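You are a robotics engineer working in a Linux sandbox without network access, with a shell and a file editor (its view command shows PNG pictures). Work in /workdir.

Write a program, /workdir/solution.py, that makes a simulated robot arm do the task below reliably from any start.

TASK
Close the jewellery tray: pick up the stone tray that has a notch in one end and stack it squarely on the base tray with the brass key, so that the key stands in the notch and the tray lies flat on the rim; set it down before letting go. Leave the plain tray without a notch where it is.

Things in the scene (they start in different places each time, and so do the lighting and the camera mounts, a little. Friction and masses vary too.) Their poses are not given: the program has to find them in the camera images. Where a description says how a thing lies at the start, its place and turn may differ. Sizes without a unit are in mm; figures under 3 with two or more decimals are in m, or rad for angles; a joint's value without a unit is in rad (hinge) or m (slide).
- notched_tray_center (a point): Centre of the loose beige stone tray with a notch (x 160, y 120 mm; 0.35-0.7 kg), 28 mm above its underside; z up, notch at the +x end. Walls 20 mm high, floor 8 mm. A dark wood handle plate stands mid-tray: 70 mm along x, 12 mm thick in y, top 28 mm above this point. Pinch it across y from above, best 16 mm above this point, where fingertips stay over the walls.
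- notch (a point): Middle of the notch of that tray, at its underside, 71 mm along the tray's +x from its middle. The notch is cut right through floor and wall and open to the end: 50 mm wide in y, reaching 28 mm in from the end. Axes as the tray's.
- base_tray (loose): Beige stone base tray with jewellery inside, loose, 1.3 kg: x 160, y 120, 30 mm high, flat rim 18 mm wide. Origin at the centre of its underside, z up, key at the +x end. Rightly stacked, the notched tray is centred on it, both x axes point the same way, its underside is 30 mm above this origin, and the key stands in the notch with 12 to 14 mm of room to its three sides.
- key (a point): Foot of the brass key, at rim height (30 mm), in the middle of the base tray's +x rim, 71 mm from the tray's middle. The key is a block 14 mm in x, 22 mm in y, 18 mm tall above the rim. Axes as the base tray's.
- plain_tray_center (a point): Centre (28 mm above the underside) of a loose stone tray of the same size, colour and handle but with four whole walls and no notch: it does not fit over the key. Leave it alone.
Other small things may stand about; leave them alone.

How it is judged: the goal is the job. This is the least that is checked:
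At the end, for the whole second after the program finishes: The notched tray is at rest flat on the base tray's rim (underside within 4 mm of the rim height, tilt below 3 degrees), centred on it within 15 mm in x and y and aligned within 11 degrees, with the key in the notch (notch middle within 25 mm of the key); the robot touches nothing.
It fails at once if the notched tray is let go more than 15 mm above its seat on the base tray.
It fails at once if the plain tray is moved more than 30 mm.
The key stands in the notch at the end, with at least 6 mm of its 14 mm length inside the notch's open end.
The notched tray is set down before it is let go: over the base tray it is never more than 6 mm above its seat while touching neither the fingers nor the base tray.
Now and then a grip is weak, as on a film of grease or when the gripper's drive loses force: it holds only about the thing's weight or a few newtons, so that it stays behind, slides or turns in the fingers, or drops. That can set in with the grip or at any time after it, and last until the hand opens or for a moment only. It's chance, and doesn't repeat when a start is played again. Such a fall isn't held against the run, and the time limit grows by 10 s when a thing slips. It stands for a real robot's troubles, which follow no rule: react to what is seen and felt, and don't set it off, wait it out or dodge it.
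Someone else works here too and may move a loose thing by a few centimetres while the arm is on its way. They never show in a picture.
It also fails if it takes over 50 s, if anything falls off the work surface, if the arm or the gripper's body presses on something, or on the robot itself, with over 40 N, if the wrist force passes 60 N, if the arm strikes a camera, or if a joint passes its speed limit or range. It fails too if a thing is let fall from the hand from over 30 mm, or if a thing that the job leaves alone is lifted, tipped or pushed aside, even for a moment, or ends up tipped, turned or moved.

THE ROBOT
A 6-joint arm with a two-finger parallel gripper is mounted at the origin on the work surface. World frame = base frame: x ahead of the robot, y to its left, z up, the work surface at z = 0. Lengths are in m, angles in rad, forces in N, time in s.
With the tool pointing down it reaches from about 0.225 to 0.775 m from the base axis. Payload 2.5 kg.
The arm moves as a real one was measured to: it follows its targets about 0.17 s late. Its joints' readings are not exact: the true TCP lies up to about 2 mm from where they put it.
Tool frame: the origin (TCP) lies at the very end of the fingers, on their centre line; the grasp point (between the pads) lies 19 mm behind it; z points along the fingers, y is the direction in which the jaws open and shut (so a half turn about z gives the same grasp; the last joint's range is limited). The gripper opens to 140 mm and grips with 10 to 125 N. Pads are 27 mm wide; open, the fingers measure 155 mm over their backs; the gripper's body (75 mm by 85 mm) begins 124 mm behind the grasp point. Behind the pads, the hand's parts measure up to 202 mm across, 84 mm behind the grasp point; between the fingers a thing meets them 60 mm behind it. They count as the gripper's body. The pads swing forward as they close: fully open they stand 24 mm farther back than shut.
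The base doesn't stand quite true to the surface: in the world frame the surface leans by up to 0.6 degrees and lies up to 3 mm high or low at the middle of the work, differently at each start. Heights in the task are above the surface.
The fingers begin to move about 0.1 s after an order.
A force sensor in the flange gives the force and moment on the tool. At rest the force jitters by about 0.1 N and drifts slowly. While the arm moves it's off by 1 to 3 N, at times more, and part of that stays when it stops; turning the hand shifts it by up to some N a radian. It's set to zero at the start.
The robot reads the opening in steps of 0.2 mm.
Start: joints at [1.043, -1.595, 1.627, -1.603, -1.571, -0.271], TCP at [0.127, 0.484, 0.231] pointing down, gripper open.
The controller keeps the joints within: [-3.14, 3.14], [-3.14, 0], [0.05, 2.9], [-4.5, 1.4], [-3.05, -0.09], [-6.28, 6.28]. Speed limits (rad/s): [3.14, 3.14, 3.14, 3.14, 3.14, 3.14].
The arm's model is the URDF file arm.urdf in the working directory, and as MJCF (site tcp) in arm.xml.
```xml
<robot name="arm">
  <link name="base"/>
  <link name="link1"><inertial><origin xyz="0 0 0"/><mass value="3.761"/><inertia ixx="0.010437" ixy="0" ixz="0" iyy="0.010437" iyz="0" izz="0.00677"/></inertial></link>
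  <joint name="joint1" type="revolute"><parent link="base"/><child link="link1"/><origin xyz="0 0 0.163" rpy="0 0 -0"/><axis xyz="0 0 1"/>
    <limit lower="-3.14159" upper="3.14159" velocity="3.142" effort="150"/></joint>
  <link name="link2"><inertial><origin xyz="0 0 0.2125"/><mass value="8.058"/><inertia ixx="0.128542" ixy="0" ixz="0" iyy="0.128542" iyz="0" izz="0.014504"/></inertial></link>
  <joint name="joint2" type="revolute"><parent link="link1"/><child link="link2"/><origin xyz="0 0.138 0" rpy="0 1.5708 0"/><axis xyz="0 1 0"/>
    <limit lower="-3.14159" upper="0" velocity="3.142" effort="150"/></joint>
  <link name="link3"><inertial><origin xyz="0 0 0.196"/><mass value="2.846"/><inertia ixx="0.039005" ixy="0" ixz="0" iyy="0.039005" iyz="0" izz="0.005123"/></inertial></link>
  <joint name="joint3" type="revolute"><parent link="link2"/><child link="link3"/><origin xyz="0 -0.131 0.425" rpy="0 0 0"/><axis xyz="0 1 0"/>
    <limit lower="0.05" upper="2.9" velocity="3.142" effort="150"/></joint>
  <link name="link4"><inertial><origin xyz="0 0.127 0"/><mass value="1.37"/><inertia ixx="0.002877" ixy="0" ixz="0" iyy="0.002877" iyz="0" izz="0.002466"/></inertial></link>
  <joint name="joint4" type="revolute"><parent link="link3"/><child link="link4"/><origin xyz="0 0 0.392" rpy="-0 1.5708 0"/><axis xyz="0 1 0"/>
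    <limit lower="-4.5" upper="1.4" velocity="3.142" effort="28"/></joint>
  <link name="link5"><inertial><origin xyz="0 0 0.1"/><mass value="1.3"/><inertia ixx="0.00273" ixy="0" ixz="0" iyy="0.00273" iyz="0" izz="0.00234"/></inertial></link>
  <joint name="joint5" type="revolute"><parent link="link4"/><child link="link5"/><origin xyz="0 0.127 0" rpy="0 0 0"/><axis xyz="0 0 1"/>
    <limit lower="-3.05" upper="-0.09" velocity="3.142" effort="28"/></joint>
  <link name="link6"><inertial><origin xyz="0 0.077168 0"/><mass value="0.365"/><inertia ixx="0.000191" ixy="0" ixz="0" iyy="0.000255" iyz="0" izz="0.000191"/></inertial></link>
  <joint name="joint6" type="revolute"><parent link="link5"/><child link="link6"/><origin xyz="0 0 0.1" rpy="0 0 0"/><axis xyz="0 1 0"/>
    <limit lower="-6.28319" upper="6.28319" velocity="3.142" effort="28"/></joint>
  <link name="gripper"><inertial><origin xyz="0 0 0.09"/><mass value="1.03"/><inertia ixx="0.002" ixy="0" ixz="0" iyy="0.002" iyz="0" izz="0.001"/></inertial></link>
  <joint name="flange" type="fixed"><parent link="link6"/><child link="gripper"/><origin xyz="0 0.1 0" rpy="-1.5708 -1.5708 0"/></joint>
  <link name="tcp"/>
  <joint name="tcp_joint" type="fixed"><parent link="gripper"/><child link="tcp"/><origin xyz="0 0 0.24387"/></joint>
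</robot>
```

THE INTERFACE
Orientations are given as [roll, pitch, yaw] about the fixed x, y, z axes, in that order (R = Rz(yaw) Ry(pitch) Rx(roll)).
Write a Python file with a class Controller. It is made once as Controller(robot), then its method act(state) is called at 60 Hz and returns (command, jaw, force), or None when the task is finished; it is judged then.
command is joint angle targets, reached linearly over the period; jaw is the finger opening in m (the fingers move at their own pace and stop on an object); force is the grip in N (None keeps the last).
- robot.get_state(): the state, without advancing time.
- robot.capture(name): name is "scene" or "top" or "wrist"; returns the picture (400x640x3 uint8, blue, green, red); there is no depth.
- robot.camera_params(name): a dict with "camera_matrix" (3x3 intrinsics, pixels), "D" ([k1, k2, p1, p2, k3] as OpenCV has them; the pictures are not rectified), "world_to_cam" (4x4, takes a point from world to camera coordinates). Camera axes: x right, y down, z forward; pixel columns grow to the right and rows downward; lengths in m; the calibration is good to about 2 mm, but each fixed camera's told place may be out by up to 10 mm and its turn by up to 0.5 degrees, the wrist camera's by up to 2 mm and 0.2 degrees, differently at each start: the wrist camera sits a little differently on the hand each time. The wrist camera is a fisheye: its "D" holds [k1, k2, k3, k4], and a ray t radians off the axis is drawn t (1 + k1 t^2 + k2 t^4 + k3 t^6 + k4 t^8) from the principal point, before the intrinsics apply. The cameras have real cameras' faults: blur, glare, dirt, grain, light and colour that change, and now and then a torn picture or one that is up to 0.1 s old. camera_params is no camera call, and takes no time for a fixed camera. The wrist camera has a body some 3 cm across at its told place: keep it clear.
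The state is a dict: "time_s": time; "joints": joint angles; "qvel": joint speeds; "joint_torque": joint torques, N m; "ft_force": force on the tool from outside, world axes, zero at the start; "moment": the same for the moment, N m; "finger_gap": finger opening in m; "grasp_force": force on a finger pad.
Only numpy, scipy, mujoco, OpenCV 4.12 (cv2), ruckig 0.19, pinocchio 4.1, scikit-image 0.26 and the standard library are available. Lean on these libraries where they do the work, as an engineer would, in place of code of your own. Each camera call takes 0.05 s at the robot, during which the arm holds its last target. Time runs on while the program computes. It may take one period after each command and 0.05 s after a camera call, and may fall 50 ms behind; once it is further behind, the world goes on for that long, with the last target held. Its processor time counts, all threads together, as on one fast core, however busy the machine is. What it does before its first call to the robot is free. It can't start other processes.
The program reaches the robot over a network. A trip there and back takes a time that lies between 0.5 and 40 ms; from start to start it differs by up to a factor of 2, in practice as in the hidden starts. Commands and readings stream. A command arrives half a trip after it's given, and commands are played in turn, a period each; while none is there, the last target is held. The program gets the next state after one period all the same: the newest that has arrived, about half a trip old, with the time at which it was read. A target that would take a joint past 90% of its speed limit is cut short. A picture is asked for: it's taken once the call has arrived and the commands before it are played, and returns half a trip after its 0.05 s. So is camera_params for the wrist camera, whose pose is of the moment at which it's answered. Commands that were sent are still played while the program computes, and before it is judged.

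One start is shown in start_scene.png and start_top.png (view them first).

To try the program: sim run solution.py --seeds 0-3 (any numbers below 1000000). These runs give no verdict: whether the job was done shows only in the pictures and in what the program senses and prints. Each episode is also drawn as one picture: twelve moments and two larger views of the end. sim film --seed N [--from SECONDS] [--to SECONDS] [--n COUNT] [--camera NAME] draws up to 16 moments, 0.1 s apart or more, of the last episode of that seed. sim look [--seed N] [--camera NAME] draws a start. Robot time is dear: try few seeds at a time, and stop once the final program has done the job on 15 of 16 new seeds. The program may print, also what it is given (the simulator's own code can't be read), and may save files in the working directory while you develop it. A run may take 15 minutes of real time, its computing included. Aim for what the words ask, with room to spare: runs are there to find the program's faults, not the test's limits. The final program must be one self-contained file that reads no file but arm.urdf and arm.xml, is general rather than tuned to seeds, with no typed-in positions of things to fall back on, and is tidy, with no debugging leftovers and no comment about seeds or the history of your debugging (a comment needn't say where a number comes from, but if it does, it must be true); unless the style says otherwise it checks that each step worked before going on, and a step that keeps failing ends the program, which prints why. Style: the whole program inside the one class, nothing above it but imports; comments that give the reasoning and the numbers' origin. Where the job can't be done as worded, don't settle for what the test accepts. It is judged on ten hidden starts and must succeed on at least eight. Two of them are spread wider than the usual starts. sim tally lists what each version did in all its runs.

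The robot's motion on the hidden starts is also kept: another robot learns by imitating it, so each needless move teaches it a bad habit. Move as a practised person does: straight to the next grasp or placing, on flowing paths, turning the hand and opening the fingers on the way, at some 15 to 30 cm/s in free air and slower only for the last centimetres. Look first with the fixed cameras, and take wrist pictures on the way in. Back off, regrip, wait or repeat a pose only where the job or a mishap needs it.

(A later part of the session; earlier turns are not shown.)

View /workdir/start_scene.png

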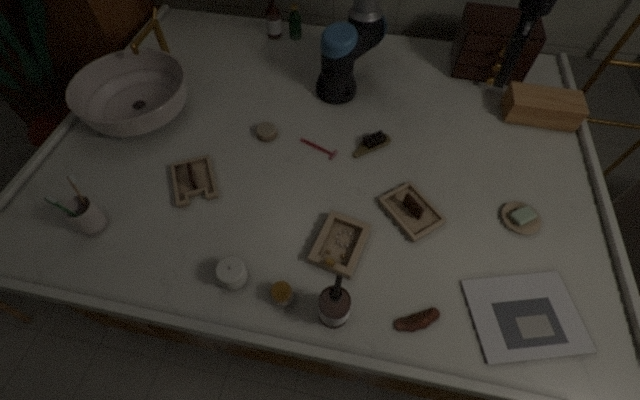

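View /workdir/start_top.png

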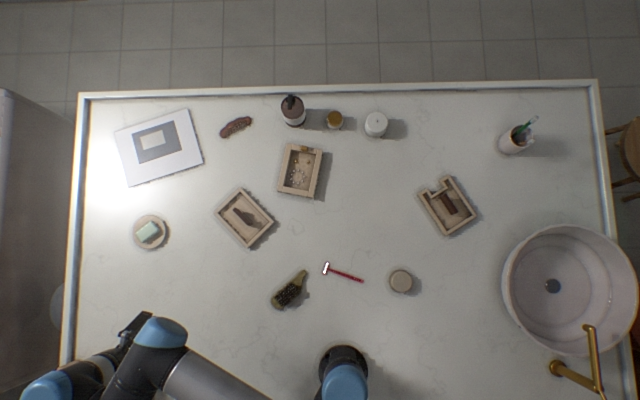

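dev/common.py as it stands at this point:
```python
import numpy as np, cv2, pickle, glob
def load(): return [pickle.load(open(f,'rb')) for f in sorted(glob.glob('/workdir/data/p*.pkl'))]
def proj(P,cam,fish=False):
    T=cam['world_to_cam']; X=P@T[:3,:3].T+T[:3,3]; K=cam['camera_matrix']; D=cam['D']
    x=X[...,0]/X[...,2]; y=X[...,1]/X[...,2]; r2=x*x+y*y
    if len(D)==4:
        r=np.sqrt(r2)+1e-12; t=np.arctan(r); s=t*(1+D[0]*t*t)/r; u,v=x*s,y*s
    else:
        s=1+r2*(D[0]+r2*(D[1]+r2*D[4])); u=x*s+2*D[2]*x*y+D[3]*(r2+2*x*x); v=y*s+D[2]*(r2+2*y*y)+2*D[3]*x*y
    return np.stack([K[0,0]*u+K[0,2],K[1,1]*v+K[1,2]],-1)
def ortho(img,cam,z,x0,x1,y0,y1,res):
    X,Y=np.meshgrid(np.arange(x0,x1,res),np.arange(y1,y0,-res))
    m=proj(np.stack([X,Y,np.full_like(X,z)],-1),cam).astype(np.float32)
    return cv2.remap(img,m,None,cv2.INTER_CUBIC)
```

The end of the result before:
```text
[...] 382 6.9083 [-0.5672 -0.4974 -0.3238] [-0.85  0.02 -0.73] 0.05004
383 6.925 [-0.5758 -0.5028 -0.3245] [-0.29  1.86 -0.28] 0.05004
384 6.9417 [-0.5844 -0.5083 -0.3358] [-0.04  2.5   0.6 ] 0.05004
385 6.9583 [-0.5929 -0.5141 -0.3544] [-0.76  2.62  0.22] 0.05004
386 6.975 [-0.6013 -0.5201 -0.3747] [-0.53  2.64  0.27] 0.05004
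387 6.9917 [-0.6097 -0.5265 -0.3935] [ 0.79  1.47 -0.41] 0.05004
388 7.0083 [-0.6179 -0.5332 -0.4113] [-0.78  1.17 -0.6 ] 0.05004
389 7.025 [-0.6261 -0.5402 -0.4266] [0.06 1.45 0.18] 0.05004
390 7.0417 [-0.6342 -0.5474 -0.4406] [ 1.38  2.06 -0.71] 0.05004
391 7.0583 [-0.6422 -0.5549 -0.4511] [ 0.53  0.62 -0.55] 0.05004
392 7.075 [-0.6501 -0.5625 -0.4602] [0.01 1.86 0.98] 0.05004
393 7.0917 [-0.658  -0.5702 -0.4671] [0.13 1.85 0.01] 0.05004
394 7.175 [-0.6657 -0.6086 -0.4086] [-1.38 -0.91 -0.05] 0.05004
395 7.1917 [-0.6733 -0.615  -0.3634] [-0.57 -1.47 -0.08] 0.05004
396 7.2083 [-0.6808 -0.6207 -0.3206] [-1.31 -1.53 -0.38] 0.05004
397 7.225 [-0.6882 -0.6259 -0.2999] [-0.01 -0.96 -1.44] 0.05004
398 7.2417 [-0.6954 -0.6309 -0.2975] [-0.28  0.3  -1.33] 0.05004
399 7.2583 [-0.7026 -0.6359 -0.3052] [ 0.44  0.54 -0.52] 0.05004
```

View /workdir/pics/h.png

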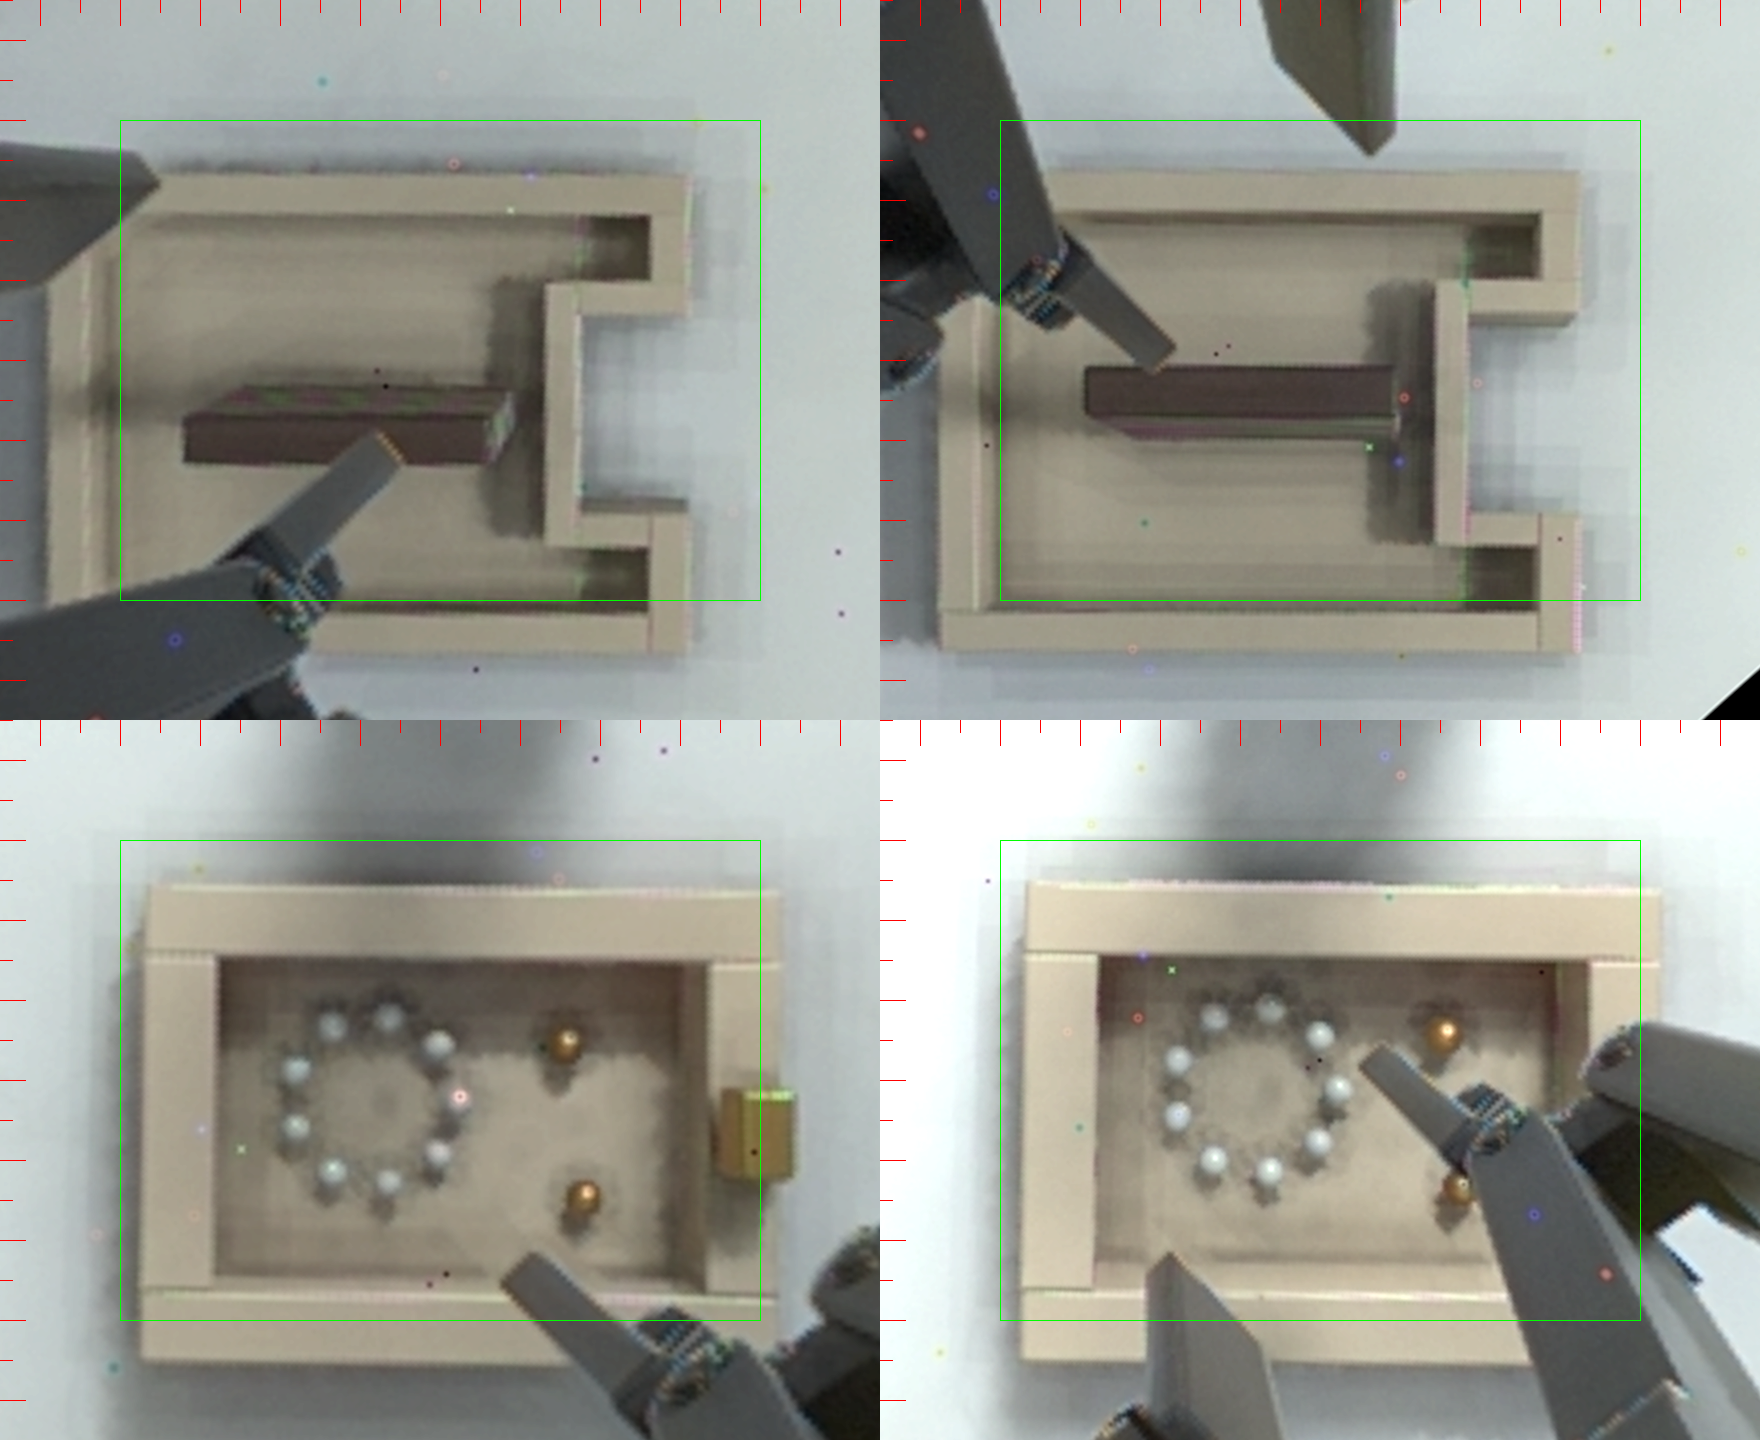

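```bash
cd /workdir; cat > dev/vision_part.py <<'E'
    # ------------------------------------------------------------------ geometry

    @staticmethod
    def pose(xyz=(0, 0, 0), rpy=(0, 0, 0)):
        T = np.eye(4)
        T[:3, :3] = Rotation.from_euler("xyz", rpy).as_matrix()
        T[:3, 3] = xyz
        return T

    @staticmethod
    def coords(T):
        return np.r_[T[:3, 3], Rotation.from_matrix(T[:3, :3]).as_euler("xyz")]

    @staticmethod
    def turned(T, angle):
        """T turned about the vertical through its own origin."""
        c, s = np.cos(angle), np.sin(angle)
        T = T.copy()
        T[:2, :3] = np.array([[c, -s], [s, c]]) @ T[:2, :3]
        return T

    def apart(self, A, B):
        """Horizontal distance and yaw difference between two poses."""
        return np.linalg.norm(A[:2, 3] - B[:2, 3]), abs(self.coords(np.linalg.inv(A) @ B)[5])

    @staticmethod
    def corners(T, box):
        """World corners of a box ((x0, x1), (y0, y1), (z0, z1)) given in the frame T."""
        return np.array(list(itertools.product(*box))) @ T[:3, :3].T + T[:3, 3]

    def build_shape(self, kind):
        """Points every 4 mm on a tray's edges, with what a picture should show across each.

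        Sizes (mm) are the task's, but for the walls' thickness, which was measured in wrist
        pictures: 10 mm, and 8 mm round the notch. A contrast is three weights: brightness
        falls along the normal, warmth (red over blue) falls along it, and a brightness step of
        either sign. The stone is always warmer than the counter, but not always darker.
        """
        def rectangle(x0, x1, y):
            return [(x0, -y), (x1, -y), (x1, y), (x0, y)]

        def notched(x, y, depth, half):
            return [(-x, -y), (x, -y), (x, -half), (depth, -half), (depth, half), (x, half),
                    (x, y), (-x, y)]

        outer, inner, rim = rectangle(-80, 80, 60), rectangle(-70, 70, 50), 20
        post, post_contrast = ((-35, 35), (-6, 6), (8, 56)), (-1, 0, 0)     # the dark handle
        if kind == "notched":
            outer, inner = notched(80, 60, 52, 25), notched(70, 50, 44, 33)
        if kind == "base":
            inner, rim = rectangle(-62, 62, 42), 30
            post, post_contrast = ((64, 78), (-11, 11), (30, 48)), (0, 2, 0)    # the brass key
        around_post = rectangle(*post[0], post[1][1])
        # An edge counts if the face below it looks at the camera (1), away (-1), or always (0).
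        loops = [(outer, rim, -1, (0, .6, .4)), (outer, rim, 1, (.5, 0, .3)),
                 (outer, 0, 1, (0, .5, .2)), (inner[::-1], rim, 0, (.7, 0, .3)),
                 (around_post, post[2][1], -1, post_contrast),
                 (around_post, post[2][0], 1, post_contrast)]
        rows = []
        for loop, z, side, contrast in loops:
            for a, b in zip(np.array(loop), np.roll(loop, -1, axis=0)):
                length = np.linalg.norm(b - a)
                along, n = (b - a) / length, int(length // 4)
                rows += [[*(a + along * length * (i + .5) / n), z, *along, 0, side, *contrast,
                          loop is around_post] for i in range(n)]
        rows = np.array(rows)
        return SimpleNamespace(points=rows[:, :3] / 1000, along=rows[:, 3:6], side=rows[:, 6],
                               normal=np.cross(rows[:, 3:6], [0, 0, 1]), contrast=rows[:, 7:10],
                               on_post=rows[:, 10] > 0, post=np.array(post) / 1000, rim=rim / 1000)

    # -------------------------------------------------------------------- vision

    @staticmethod
    def pixels(view, points):
        """Where the camera's rays through world points meet the view's plane, in pixels."""
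        scale = (view.eye[2] - view.z) / (view.eye[2] - points[:, 2:])
        return (view.eye[:2] + (points[:, :2] - view.eye[:2]) * scale - view.origin) / view.res

    def rectify(self, shot, centre, z, size, res, hidden=()):
        """Redraw a picture on the level plane at height z and turn it into edge features.

        size is (columns, rows) and res the metres per pixel; hidden lists the corners of
        convex bodies that block the sight. The seven channels are the gradients of log
        brightness and of warmth, the unsigned direction of brightness edges, and 1 where the
        plane is seen. Gradients saturate, so that exposure and tint do not matter.
        """
        view = SimpleNamespace(eye=np.linalg.inv(shot.world_to_cam)[:3, 3], z=z, res=res,
                               origin=np.asarray(centre[:2]) - res * np.array(size) / 2)
        # Drawn at twice the resolution and averaged down, which thins the grain.
        x0, y0 = view.origin - res / 4
        to_cam = shot.world_to_cam[:3] @ [[res / 2, 0, x0], [0, res / 2, y0], [0, 0, z], [0, 0, 1]]
        lens = cv2.fisheye if len(shot.D) == 4 else cv2
        u, v = lens.initUndistortRectifyMap(shot.K, shot.D, np.eye(3), np.linalg.inv(to_cam),
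                                            (2 * size[0], 2 * size[1]), cv2.CV_32FC1)
        flat = cv2.remap(shot.image, u, v, cv2.INTER_LINEAR, borderMode=cv2.BORDER_REPLICATE)
        flat = cv2.resize(flat.astype(np.float32), size, interpolation=cv2.INTER_AREA)
        u, v = u[::2, ::2], v[::2, ::2]
        seen = np.uint8((u > 0) & (u < shot.image.shape[1]) & (v > 0) & (v < shot.image.shape[0]))
        for body in hidden:
            cv2.fillConvexPoly(seen, cv2.convexHull(np.int32(self.pixels(view, body).round())), 0)
        seen = cv2.erode(seen, np.ones((2 * round(0.003 / res) + 1,) * 2, np.uint8)) > 0
        blue, green, red = cv2.split(np.log(cv2.GaussianBlur(flat, (0, 0), 0.7) + 4))
        channels = []
        for plane in (blue + 2 * green + red) / 4, cv2.GaussianBlur(red - blue, (0, 0), 0.7):
            gx, gy = (cv2.Sobel(plane, -1, dx, 1 - dx, scale=1 / 8) for dx in (1, 0))
            strength = np.sqrt(gx * gx + gy * gy)
            # Saturation sets in above the grain, for which the median gradient stands.
            knee = 0.015 + 1.5 * float(np.median(strength[::3, ::3]))
            gain = seen / np.sqrt(strength ** 2 + knee ** 2)
            channels += [gx * gain, gy * gain]
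        gx, gy = channels[:2]
        view.features = np.stack(channels + [gx * gx - gy * gy, 2 * gx * gy, np.float32(seen)])
        return view

    def edges(self, view, shape, T):
        """The edge points of a shape at pose T that face the camera, as the view has them."""
        ray = (view.eye - T[:3, 3]) @ T[:3, :3] - shape.points
        # Slab test of each line of sight against the handle or key.
        span = (shape.post.T[:, None] - shape.points) / (ray + 1e-12)
        enter, leave = span.min(0).max(1), span.max(0).min(1)
        keep = (((ray * shape.normal).sum(1) * shape.side >= 0)
                & (shape.on_post | (enter > leave) | (leave < 0)))
        points = shape.points[keep] @ T[:3, :3].T + T[:3, 3]
        at = self.pixels(view, points)
        along = self.pixels(view, points + 1e-3 * shape.along[keep] @ T[:3, :3].T) - at
        nx, ny = np.array([along[:, 1], -along[:, 0]]) / np.linalg.norm(along, axis=1)
        bright, warm, step = shape.contrast[keep].T
        weights = np.array([-bright * nx, -bright * ny, -warm * nx, -warm * ny,
                            step * (nx * nx - ny * ny), step * 2 * nx * ny,
                            -self.CHANCE * (abs(bright) + warm + step)], np.float32)
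        return SimpleNamespace(points=points, at=at, normal=np.c_[nx, ny], weights=weights,
                               on_post=shape.on_post[keep])

    def correlate(self, view, shape, T):
        """The match of a shape for every shift from T in the view's plane; no shift is mid-map."""
        if not hasattr(view, "spectrum"):
            view.spectrum = fft.rfft2(view.features)
        rows, cols = view.features.shape[1:]
        edges = self.edges(view, shape, T)
        at = np.int32(edges.at.round())
        template = np.zeros_like(view.features)
        np.add.at(template, (slice(None), at[:, 1] % rows, at[:, 0] % cols), edges.weights)
        product = (view.spectrum * fft.rfft2(template).conj()).sum(0)
        return fft.fftshift(fft.irfft2(product, (rows, cols)))

    def search(self, view, shape, guesses, reach):
        """The best match, and its pose, within a horizontal reach of any of the guessed poses."""
        rows, cols = view.features.shape[1:]
        shift = (np.dstack(np.meshgrid(range(cols), range(rows))) - [cols // 2, rows // 2]) * view.res
        distance = np.linalg.norm(shift, axis=2)
        # Where little of the tray shows, a slight cost on distance keeps it near the guess.
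        cost = np.where(distance > reach, np.inf, 3 * distance / reach)
        best, found = -np.inf, None
        for T in guesses:
            match = self.correlate(view, shape, T) - cost
            peak = np.unravel_index(match.argmax(), match.shape)
            if match[peak] > best:
                best, found = match[peak], T.copy()
                found[:2, 3] += shift[peak]
        return best, found

    @staticmethod
    def profiles(view, edges, offsets):
        """Each edge point's match at offsets (pixels) along its normal, and whether it is seen."""
        at = np.float32(edges.at[:, None] + edges.normal[:, None] * offsets[:, None])
        samples = np.array([cv2.remap(f, at, None, cv2.INTER_LINEAR) for f in view.features])
        return (np.einsum("cn,cnk->nk", edges.weights, samples),
                samples[6, :, len(offsets) // 2] > 0.9)

    def refine(self, view, shape, guess, slack):
        """Fit a pose to the nearest edges: robust Gauss-Newton in all six freedoms.

        slack holds the standard deviations of the guess (3 shifts, 3 turns about world axes);
        a freedom that the visible edges say nothing about stays as guessed.
        """
        T, total = guess.copy(), np.zeros(6)
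        prior = np.diag(1 / np.square(slack))
        for reach in 6, 4, 2.5, 2:
            edges = self.edges(view, shape, T)
            offsets = np.arange(-reach, reach + .1, .25)
            match, seen = self.profiles(view, edges, offsets)
            pick = (match * (1 - 0.4 * (offsets / reach) ** 2)).argmax(1)
            strength = np.maximum(match[np.arange(len(pick)), pick], 0) * seen
            # Pixels along the normal per metre that the point moves, then per freedom.
            ray = edges.points - view.eye
            slope = np.c_[edges.normal, -(edges.normal * ray[:, :2]).sum(1) / ray[:, 2]]
            slope *= (view.z - view.eye[2]) / ray[:, 2:] / view.res
            J = np.c_[slope, np.cross(edges.points - T[:3, 3], slope)]
            step = np.zeros(6)
            for _ in range(4):
                # Errors along an edge go together, so a point counts for a fraction of one.
                w = 0.5 * strength / (1 + ((offsets[pick] - J @ step) * 3 / reach) ** 2)
                step = np.linalg.solve(J.T * w @ J + prior, J.T * w @ offsets[pick] - prior @ total)
            total += step
            T[:3, :3] = Rotation.from_rotvec(step[3:]).as_matrix() @ T[:3, :3]
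            T[:3, 3] += step[:3]
        edges = self.edges(view, shape, T)
        match, seen = self.profiles(view, edges, np.array([-.75, 0, .75]))
        match, full = match.max(1) * seen, -edges.weights[6] / self.CHANCE * seen
        share = [self.CHANCE + match[part].sum() / full[part].sum() if full[part].sum() > 6 else 0
                 for part in (seen, edges.on_post)]
        return SimpleNamespace(T=T, match=match.sum(), quality=share[0], post=share[1],
                               count=seen.sum())

    def survey(self, shots):
        """Find the trays in the fixed cameras' pictures: {kind: pose}."""
        spots = []
        for shot in shots:
            # All that the arm reaches ahead of it, searched for the outline of any tray.
            view = self.rectify(shot, (0.5, 0), 0.025, (200, 384), 0.004)
            view.eye = np.array([0.5, 0, 100])  # one template serves all places: no parallax
            yaws = np.radians(np.arange(0, 180, 6))
            maps = np.array([np.maximum(*(self.correlate(view, self.shapes[kind],
                                                         self.pose((0.5, 0, 0), (0, 0, yaw)))
                                          for kind in ("plain", "base"))) for yaw in yaws])
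            best = maps.max(0)
            for row, col in peak_local_max(best, min_distance=20, num_peaks=5, exclude_border=15):
                spots.append((best[row, col], self.pose((*(view.origin + view.res * np.r_[col, row]), 0),
                                                        (0, 0, yaws[maps[:, row, col].argmax()]))))
        places = []
        for _, T in sorted(spots, key=lambda spot: -spot[0]):
            if all(self.apart(T, other)[0] > 0.08 for other in places):
                places.append(T)
        found = {}
        for place in places[:5]:
            kind, match, T = self.identify(shots, place)
            if match > found.get(kind, (0,))[0]:
                found[kind] = match, T
        return {kind: T for kind, (_, T) in found.items()}

    def identify(self, shots, place):
        """Which tray, which way round, lies near a place: (kind, match, pose)."""
        options = [("notched", 0), ("notched", np.pi), ("base", 0), ("base", np.pi), ("plain", 0)]
        fits = []
        for shot in shots:
            # Each camera is matched on its own, as their told poses can disagree by 2 to 3 cm.
            view = self.rectify(shot, place[:3, 3], 0.025, (128, 128), 0.0025)
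            fits.append([])
            for kind, flip in options:
                guesses = [self.turned(place, flip + turn) for turn in (-0.06, 0, 0.06)]
                _, T = self.search(view, self.shapes[kind], guesses, 0.04)
                fits[-1].append(self.refine(view, self.shapes[kind], T, self.LEVEL))
        matches = np.array([[fit.match for fit in row] for row in fits])
        best = matches.sum(0).argmax()
        self.dbg = matches, [[(f.quality, f.post) for f in row] for row in fits]; print(np.round(place[:2,3],3), matches.round(0).tolist(), options[best], [(round(row[best].quality,2), round(row[best].post,2), self.coords(row[best].T)[[0,1,5]].round(3).tolist()) for row in fits])
        return options[best][0], matches.sum(0)[best], fits[matches[:, best].argmax()][best].T
E
cat > dev/t1.py <<'E'
from common import *
import time
cv2.setNumThreads(1)
src='''import itertools, cv2, numpy as np
from types import SimpleNamespace
from scipy import fft
from scipy.spatial.transform import Rotation
from skimage.feature import peak_local_max
class C:
    CHANCE=0.25
    LEVEL=(.02,.02,.001,.002,.002,.2)
'''+open('vision_part.py').read()
exec(src); c=C(); c.shapes={k:c.build_shape(k) for k in('notched','plain','base')}
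def shot(im,p): return SimpleNamespace(image=im,K=p['camera_matrix'],D=p['D'],world_to_cam=p['world_to_cam'])
if __name__=='__main__':
  np.set_printoptions(legacy='1.25')
  for i,d in enumerate(load()):
    t=time.process_time(); r=c.survey([shot(d[n][0],d[n+'_p']) for n in('top','scene')]); print('==',i,round(time.process_time()-t,2),list(r))
E
cd dev; OMP_NUM_THREADS=1 python3 t1.py
```

```text
[0.504 0.348] [[186.0, 177.0, 60.0, 59.0, 216.0], [151.0, 140.0, 74.0, 64.0, 172.0]] ('plain', 0) [(0.89, 0.96, [0.502, 0.35, 0.055]), (0.76, 0.95, [0.52, 0.335, 0.055])]
[ 0.52  -0.432] [[208.0, 147.0, 84.0, 80.0, 176.0], [153.0, 107.0, 20.0, 28.0, 129.0]] ('notched', 0) [(0.83, 0.97, [0.518, -0.435, 0.624]), (0.68, 0.91, [0.537, -0.444, 0.622])]
[0.64  0.072] [[67.0, 70.0, 167.0, 185.0, 105.0], [36.0, 43.0, 108.0, 136.0, 55.0]] ('base', 3.141592653589793) [(0.86, 0.84, [0.639, 0.072, -1.037]), (0.7, 0.91, [0.655, 0.061, -1.03])]
[0.728 0.612] [[7.0, -9.0, 18.0, 18.0, 20.0], [10.0, 5.0, -9.0, -6.0, 21.0]] ('plain', 0) [(0.31, -0.31, [0.726, 0.614, 1.873]), (0.31, -0.24, [0.749, 0.596, 1.874])]
[0.512 0.604] [[9.0, 10.0, 23.0, 11.0, 8.0], [1.0, -1.0, 9.0, 4.0, 7.0]] ('base', 0) [(0.32, 0.47, [0.509, 0.609, 0.285]), (0.28, 0.04, [0.54, 0.589, 0.314])]
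== 0 0.96 ['plain', 'notched', 'base']
[0.5   0.272] [[168.0, 160.0, 85.0, 75.0, 182.0], [138.0, 155.0, 72.0, 82.0, 176.0]] ('plain', 0) [(0.79, 0.91, [0.498, 0.274, 2.933]), (0.81, 0.89, [0.503, 0.278, 2.932])]
[0.592 0.008] [[97.0, 104.0, 184.0, 166.0, 133.0], [37.0, 40.0, 155.0, 137.0, 69.0]] ('base', 0) [(0.87, 0.84, [0.59, 0.009, 1.298]), (0.76, 0.79, [0.595, 0.019, 1.306])]
[ 0.612 -0.292] [[165.0, 203.0, 66.0, 35.0, 179.0], [146.0, 182.0, 99.0, 79.0, 167.0]] ('notched', 3.141592653589793) [(0.81, 0.98, [0.612, -0.295, -2.161]), (0.77, 0.85, [0.618, -0.283, -2.169])]
[0.736 0.592] [[9.0, -11.0, 18.0, 16.0, 20.0], [21.0, 14.0, 12.0, 16.0, 43.0]] ('plain', 0) [(0.31, -0.28, [0.737, 0.595, 1.88]), (0.38, -0.16, [0.747, 0.598, 1.88])]
[0.244 0.136] [[9.0, 24.0, 23.0, 3.0, 23.0], [5.0, 14.0, -5.0, -11.0, 11.0]] ('notched', 3.141592653589793) [(0.32, 0.43, [0.226, 0.132, -0.927]), (0.29, 0.75, [0.271, 0.146, -1.194])]
== 1 0.8 ['plain', 'base', 'notched']
[0.576 0.332] [[156.0, 150.0, 86.0, 88.0, 176.0], [146.0, 157.0, 73.0, 65.0, 187.0]] ('plain', 0) [(0.8, 0.95, [0.578, 0.333, 2.297]), (0.81, 0.91, [0.558, 0.333, 2.301])]
[ 0.536 -0.18 ] [[163.0, 222.0, 76.0, 52.0, 185.0], [146.0, 179.0, 80.0, 74.0, 164.0]] ('notched', 3.141592653589793) [(0.87, 0.97, [0.537, -0.182, -3.078]), (0.76, 0.94, [0.52, -0.182, -3.074])]
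[0.548 0.   ] [[47.0, 63.0, 148.0, 171.0, 78.0], [6.0, 27.0, 125.0, 151.0, 35.0]] ('base', 3.141592653589793) [(0.83, 0.93, [0.55, -0.001, -1.577]), (0.75, 0.92, [0.531, -0.001, -1.575])]
[0.748 0.6  ] [[10.0, -12.0, 17.0, 14.0, 22.0], [-0.0, -5.0, 2.0, -3.0, 3.0]] ('plain', 0) [(0.31, -0.22, [0.749, 0.601, 1.871]), (0.26, 0.78, [0.777, 0.615, 1.814])]
[0.248 0.148] [[7.0, 20.0, 21.0, 3.0, 26.0], [9.0, 22.0, 3.0, -8.0, 18.0]] ('plain', 0) [(0.33, 0.4, [0.232, 0.142, 2.184]), (0.3, 0.9, [0.235, 0.156, 2.011])]
== 2 1.0 ['plain', 'notched', 'base']
[0.512 0.348] [[159.0, 169.0, 87.0, 85.0, 183.0], [113.0, 128.0, 63.0, 59.0, 149.0]] ('plain', 0) [(0.82, 0.94, [0.514, 0.348, 2.636]), (0.7, 0.93, [0.503, 0.351, 2.664])]
[ 0.536 -0.208] [[149.0, 199.0, 81.0, 50.0, 179.0], [126.0, 160.0, 78.0, 79.0, 149.0]] ('notched', 3.141592653589793) [(0.83, 0.95, [0.539, -0.21, -0.899]), (0.7, 0.91, [0.535, -0.197, -0.9])]
[0.636 0.012] [[64.0, 71.0, 172.0, 152.0, 85.0], [53.0, 43.0, 149.0, 126.0, 59.0]] ('base', 0) [(0.8, 0.89, [0.636, 0.011, 1.708]), (0.75, 0.82, [0.627, 0.02, 1.718])]
[0.744 0.608] [[8.0, -8.0, 15.0, 19.0, 24.0], [20.0, 4.0, -1.0, 4.0, 31.0]] ('plain', 0) [(0.32, -0.16, [0.75, 0.605, 1.881]), (0.34, -0.12, [0.744, 0.607, 1.879])]
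[0.244 0.144] [[3.0, 19.0, 29.0, 5.0, 5.0], [9.0, 22.0, -1.0, -9.0, 14.0]] ('notched', 3.141592653589793) [(0.31, 0.09, [0.23, 0.139, -0.969]), (0.31, 0.79, [0.263, 0.156, -1.186])]
== 3 0.83 ['plain', 'notched', 'base']
[ 0.596 -0.308] [[156.0, 188.0, 59.0, 47.0, 172.0], [126.0, 158.0, 38.0, 35.0, 141.0]] ('notched', 3.141592653589793) [(0.77, 0.98, [0.599, -0.31, -2.248]), (0.7, 0.7, [0.603, -0.315, -2.249])]
[0.528 0.288] [[169.0, 161.0, 92.0, 71.0, 188.0], [129.0, 141.0, 75.0, 64.0, 167.0]] ('plain', 0) [(0.81, 0.9, [0.531, 0.287, 2.885]), (0.78, 0.89, [0.528, 0.289, 2.903])]
[0.652 0.064] [[33.0, 47.0, 122.0, 157.0, 61.0], [42.0, 55.0, 119.0, 149.0, 59.0]] ('base', 3.141592653589793) [(0.76, 0.94, [0.651, 0.066, -2.263]), (0.74, 0.92, [0.652, 0.066, -2.255])]
[0.732 0.592] [[5.0, -10.0, 13.0, 11.0, 18.0], [12.0, -2.0, -7.0, -12.0, 26.0]] ('plain', 0) [(0.3, -0.34, [0.731, 0.596, 1.867]), (0.33, -0.25, [0.734, 0.603, 1.878])]
[0.824 0.216] [[-13.0, 0.0, -5.0, -16.0, -1.0], [-12.0, -9.0, -5.0, -6.0, -5.0]] ('plain', 0) [(0.25, 0.14, [0.824, 0.23, 1.735]), (0.23, 0.29, [0.798, 0.243, 1.777])]
== 4 0.81 ['notched', 'plain', 'base']
[ 0.516 -0.264] [[200.0, 188.0, 100.0, 86.0, 222.0], [136.0, 135.0, 73.0, 75.0, 158.0]] ('plain', 0) [(0.91, 0.98, [0.516, -0.263, 2.617]), (0.72, 0.81, [0.524, -0.269, 2.628])]
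[ 0.596 -0.04 ] [[76.0, 59.0, 179.0, 153.0, 94.0], [41.0, 48.0, 152.0, 132.0, 64.0]] ('base', 0) [(0.87, 0.92, [0.595, -0.039, 2.909]), (0.75, 0.85, [0.601, -0.042, 2.923])]
[0.44  0.216] [[238.0, 169.0, 60.0, 76.0, 207.0], [184.0, 129.0, 46.0, 47.0, 150.0]] ('notched', 0) [(0.91, 0.91, [0.442, 0.216, 0.462]), (0.76, 0.96, [0.443, 0.212, 0.472])]
[0.744 0.596] [[-12.0, -26.0, -14.0, -15.0, -2.0], [13.0, 3.0, -18.0, -23.0, 27.0]] ('plain', 0) [(0.24, -0.36, [0.737, 0.598, 1.86]), (0.33, -0.26, [0.741, 0.598, 1.869])]
[0.804 0.164] [[-37.0, -29.0, -31.0, -29.0, -25.0], [-2.0, -0.0, 22.0, 19.0, 4.0]] ('base', 0) [(0.15, 0.2, [0.78, 0.147, 1.507]), (0.33, 0.57, [0.804, 0.165, 1.62])]
== 5 0.82 ['plain', 'base', 'notched']
[ 0.56  -0.308] [[169.0, 163.0, 61.0, 50.0, 183.0], [147.0, 139.0, 82.0, 72.0, 170.0]] ('plain', 0) [(0.82, 0.96, [0.55, -0.314, 0.655]), (0.79, 0.95, [0.558, -0.31, 0.657])]
[0.676 0.22 ] [[216.0, 153.0, 75.0, 93.0, 190.0], [212.0, 154.0, 98.0, 104.0, 185.0]] ('notched', 0) [(0.85, 0.94, [0.667, 0.214, 1.858]), (0.84, 0.93, [0.674, 0.218, 1.87])]
[0.5   0.052] [[65.0, 75.0, 149.0, 168.0, 90.0], [58.0, 68.0, 118.0, 153.0, 82.0]] ('base', 3.141592653589793) [(0.8, 0.91, [0.499, 0.051, -0.392]), (0.75, 0.9, [0.507, 0.054, -0.39])]
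[0.728 0.596] [[15.0, 2.0, 37.0, 31.0, 28.0], [28.0, 14.0, 10.0, 5.0, 45.0]] ('plain', 0) [(0.33, 0.04, [0.731, 0.599, 1.877]), (0.39, 0.05, [0.747, 0.604, 1.884])]
[0.236 0.14 ] [[-21.0, 6.0, 11.0, -0.0, 12.0], [0.0, 14.0, 3.0, -4.0, 12.0]] ('plain', 0) [(0.29, 0.1, [0.223, 0.136, 2.236]), (0.28, 0.79, [0.261, 0.146, 2.004])]
== 6 0.83 ['plain', 'notched', 'base']
[0.492 0.308] [[173.0, 169.0, 84.0, 66.0, 191.0], [131.0, 143.0, 76.0, 76.0, 156.0]] ('plain', 0) [(0.82, 0.94, [0.493, 0.31, 2.982]), (0.72, 0.73, [0.488, 0.318, 2.968])]
[0.576 0.112] [[65.0, 58.0, 168.0, 142.0, 91.0], [51.0, 45.0, 122.0, 97.0, 64.0]] ('base', 0) [(0.8, 0.84, [0.577, 0.113, 0.748]), (0.65, 0.84, [0.57, 0.121, 0.742])]
[ 0.476 -0.368] [[221.0, 167.0, 46.0, 57.0, 189.0], [98.0, 73.0, 31.0, 44.0, 90.0]] ('notched', 0) [(0.86, 0.96, [0.477, -0.369, 2.718]), (0.53, 0.73, [0.471, -0.36, 2.711])]
[0.732 0.6  ] [[7.0, -10.0, 25.0, 22.0, 20.0], [6.0, -11.0, 8.0, 2.0, 5.0]] ('base', 0) [(0.33, 0.32, [0.741, 0.613, 1.877]), (0.27, 0.14, [0.75, 0.619, 1.89])]
[0.396 0.572] [[5.0, 17.0, -1.0, -8.0, 12.0], [-19.0, -9.0, -7.0, -16.0, -11.0]] ('notched', 3.141592653589793) [(0.3, 0.37, [0.397, 0.575, -2.516]), (0.22, 0.53, [0.412, 0.584, -2.609])]
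== 7 0.83 ['plain', 'base', 'notched']
[ 0.488 -0.352] [[183.0, 186.0, 78.0, 60.0, 210.0], [149.0, 150.0, 88.0, 87.0, 176.0]] ('plain', 0) [(0.88, 0.97, [0.49, -0.352, 2.853]), (0.78, 0.9, [0.502, -0.345, 2.842])]
[0.496 0.268] [[144.0, 187.0, 71.0, 61.0, 166.0], [125.0, 195.0, 57.0, 76.0, 163.0]] ('notched', 3.141592653589793) [(0.77, 0.95, [0.478, 0.266, -0.152]), (0.82, 0.93, [0.491, 0.266, -0.148])]
[ 0.6   -0.012] [[45.0, 54.0, 139.0, 162.0, 81.0], [49.0, 42.0, 126.0, 164.0, 68.0]] ('base', 3.141592653589793) [(0.82, 0.89, [0.6, -0.013, -0.115]), (0.79, 0.9, [0.611, -0.007, -0.114])]
[0.74  0.592] [[13.0, -8.0, 17.0, 18.0, 25.0], [1.0, -8.0, -0.0, 5.0, 19.0]] ('plain', 0) [(0.32, -0.18, [0.74, 0.596, 1.87]), (0.31, -0.26, [0.76, 0.592, 1.85])]
[0.384 0.528] [[12.0, 16.0, 28.0, 8.0, 19.0], [-16.0, -8.0, 1.0, -8.0, -1.0]] ('base', 0) [(0.34, 0.64, [0.385, 0.546, -0.069]), (0.25, 0.46, [0.415, 0.547, -0.088])]
== 8 0.86 ['plain', 'notched', 'base']
[ 0.512 -0.344] [[179.0, 178.0, 78.0, 61.0, 204.0], [149.0, 144.0, 82.0, 93.0, 170.0]] ('plain', 0) [(0.86, 0.97, [0.515, -0.345, 2.719]), (0.76, 0.84, [0.505, -0.339, 2.719])]
[ 0.548 -0.044] [[78.0, 89.0, 179.0, 164.0, 108.0], [46.0, 52.0, 151.0, 126.0, 78.0]] ('base', 0) [(0.86, 0.87, [0.548, -0.043, 0.994]), (0.75, 0.85, [0.539, -0.039, 0.987])]
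[0.472 0.46 ] [[132.0, 184.0, 57.0, 65.0, 162.0], [134.0, 179.0, 80.0, 87.0, 167.0]] ('notched', 3.141592653589793) [(0.76, 0.97, [0.473, 0.458, -1.47]), (0.75, 0.96, [0.46, 0.458, -1.459])]
[0.744 0.6  ] [[-33.0, -38.0, -31.0, -28.0, -27.0], [13.0, 3.0, -10.0, -11.0, 30.0]] ('plain', 0) [(0.17, -0.15, [0.746, 0.599, 1.883]), (0.34, -0.3, [0.74, 0.604, 1.876])]
[0.244 0.144] [[10.0, 19.0, 28.0, 23.0, 17.0], [9.0, 27.0, 2.0, 0.0, 23.0]] ('notched', 3.141592653589793) [(0.3, 0.38, [0.232, 0.15, -1.013]), (0.32, 0.79, [0.258, 0.156, -1.162])]
== 9 0.82 ['plain', 'base', 'notched']
[0.496 0.096] [[56.0, 63.0, 158.0, 131.0, 84.0], [36.0, 53.0, 135.0, 116.0, 65.0]] ('base', 0) [(0.77, 0.86, [0.496, 0.097, 0.962]), (0.7, 0.88, [0.507, 0.092, 0.951])]
[ 0.552 -0.34 ] [[175.0, 172.0, 73.0, 66.0, 198.0], [120.0, 124.0, 71.0, 83.0, 137.0]] ('plain', 0) [(0.84, 0.96, [0.552, -0.338, 2.894]), (0.66, 0.74, [0.561, -0.342, 2.889])]
[0.428 0.428] [[58.0, 96.0, 3.0, 6.0, 87.0], [112.0, 148.0, 69.0, 59.0, 133.0]] ('notched', 3.141592653589793) [(0.52, 0.91, [0.411, 0.438, -2.138]), (0.66, 0.77, [0.421, 0.432, -2.138])]
[0.232 0.144] [[28.0, 25.0, 31.0, 19.0, 26.0], [4.0, 6.0, 2.0, -8.0, 9.0]] ('plain', 0) [(0.33, 0.18, [0.218, 0.131, 2.247]), (0.28, 0.71, [0.253, 0.147, 1.971])]
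[0.74  0.588] [[-66.0, -77.0, -50.0, -51.0, -61.0], [17.0, 6.0, -7.0, -10.0, 27.0]] ('plain', 0) [(0.07, 0.15, [0.762, 0.56, 1.881]), (0.33, -0.2, [0.739, 0.591, 1.875])]
== 10 0.81 ['base', 'plain', 'notched']
[0.512 0.312] [[181.0, 187.0, 112.0, 113.0, 206.0], [148.0, 157.0, 68.0, 77.0, 183.0]] ('plain', 0) [(0.9, 0.93, [0.514, 0.312, 2.686]), (0.8, 0.91, [0.517, 0.318, 2.694])]
[0.652 0.056] [[89.0, 97.0, 184.0, 167.0, 115.0], [36.0, 49.0, 153.0, 135.0, 58.0]] ('base', 0) [(0.87, 0.87, [0.649, 0.057, 1.5]), (0.74, 0.77, [0.655, 0.065, 1.518])]
[ 0.432 -0.328] [[178.0, 234.0, 89.0, 62.0, 204.0], [122.0, 163.0, 66.0, 81.0, 143.0]] ('notched', 3.141592653589793) [(0.9, 0.96, [0.434, -0.331, -0.404]), (0.7, 0.84, [0.44, -0.322, -0.399])]
[0.736 0.6  ] [[10.0, -8.0, 24.0, 15.0, 22.0], [-19.0, -32.0, -3.0, -10.0, -6.0]] ('base', 0) [(0.33, 0.29, [0.746, 0.612, 1.863]), (0.24, 0.1, [0.76, 0.62, 1.892])]
[0.248 0.148] [[12.0, 26.0, 20.0, -3.0, 17.0], [-3.0, 7.0, -0.0, -6.0, 13.0]] ('notched', 3.141592653589793) [(0.32, 0.43, [0.225, 0.14, -0.95]), (0.27, 0.68, [0.274, 0.168, -0.943])]
== 11 0.85 ['plain', 'base', 'notched']
```

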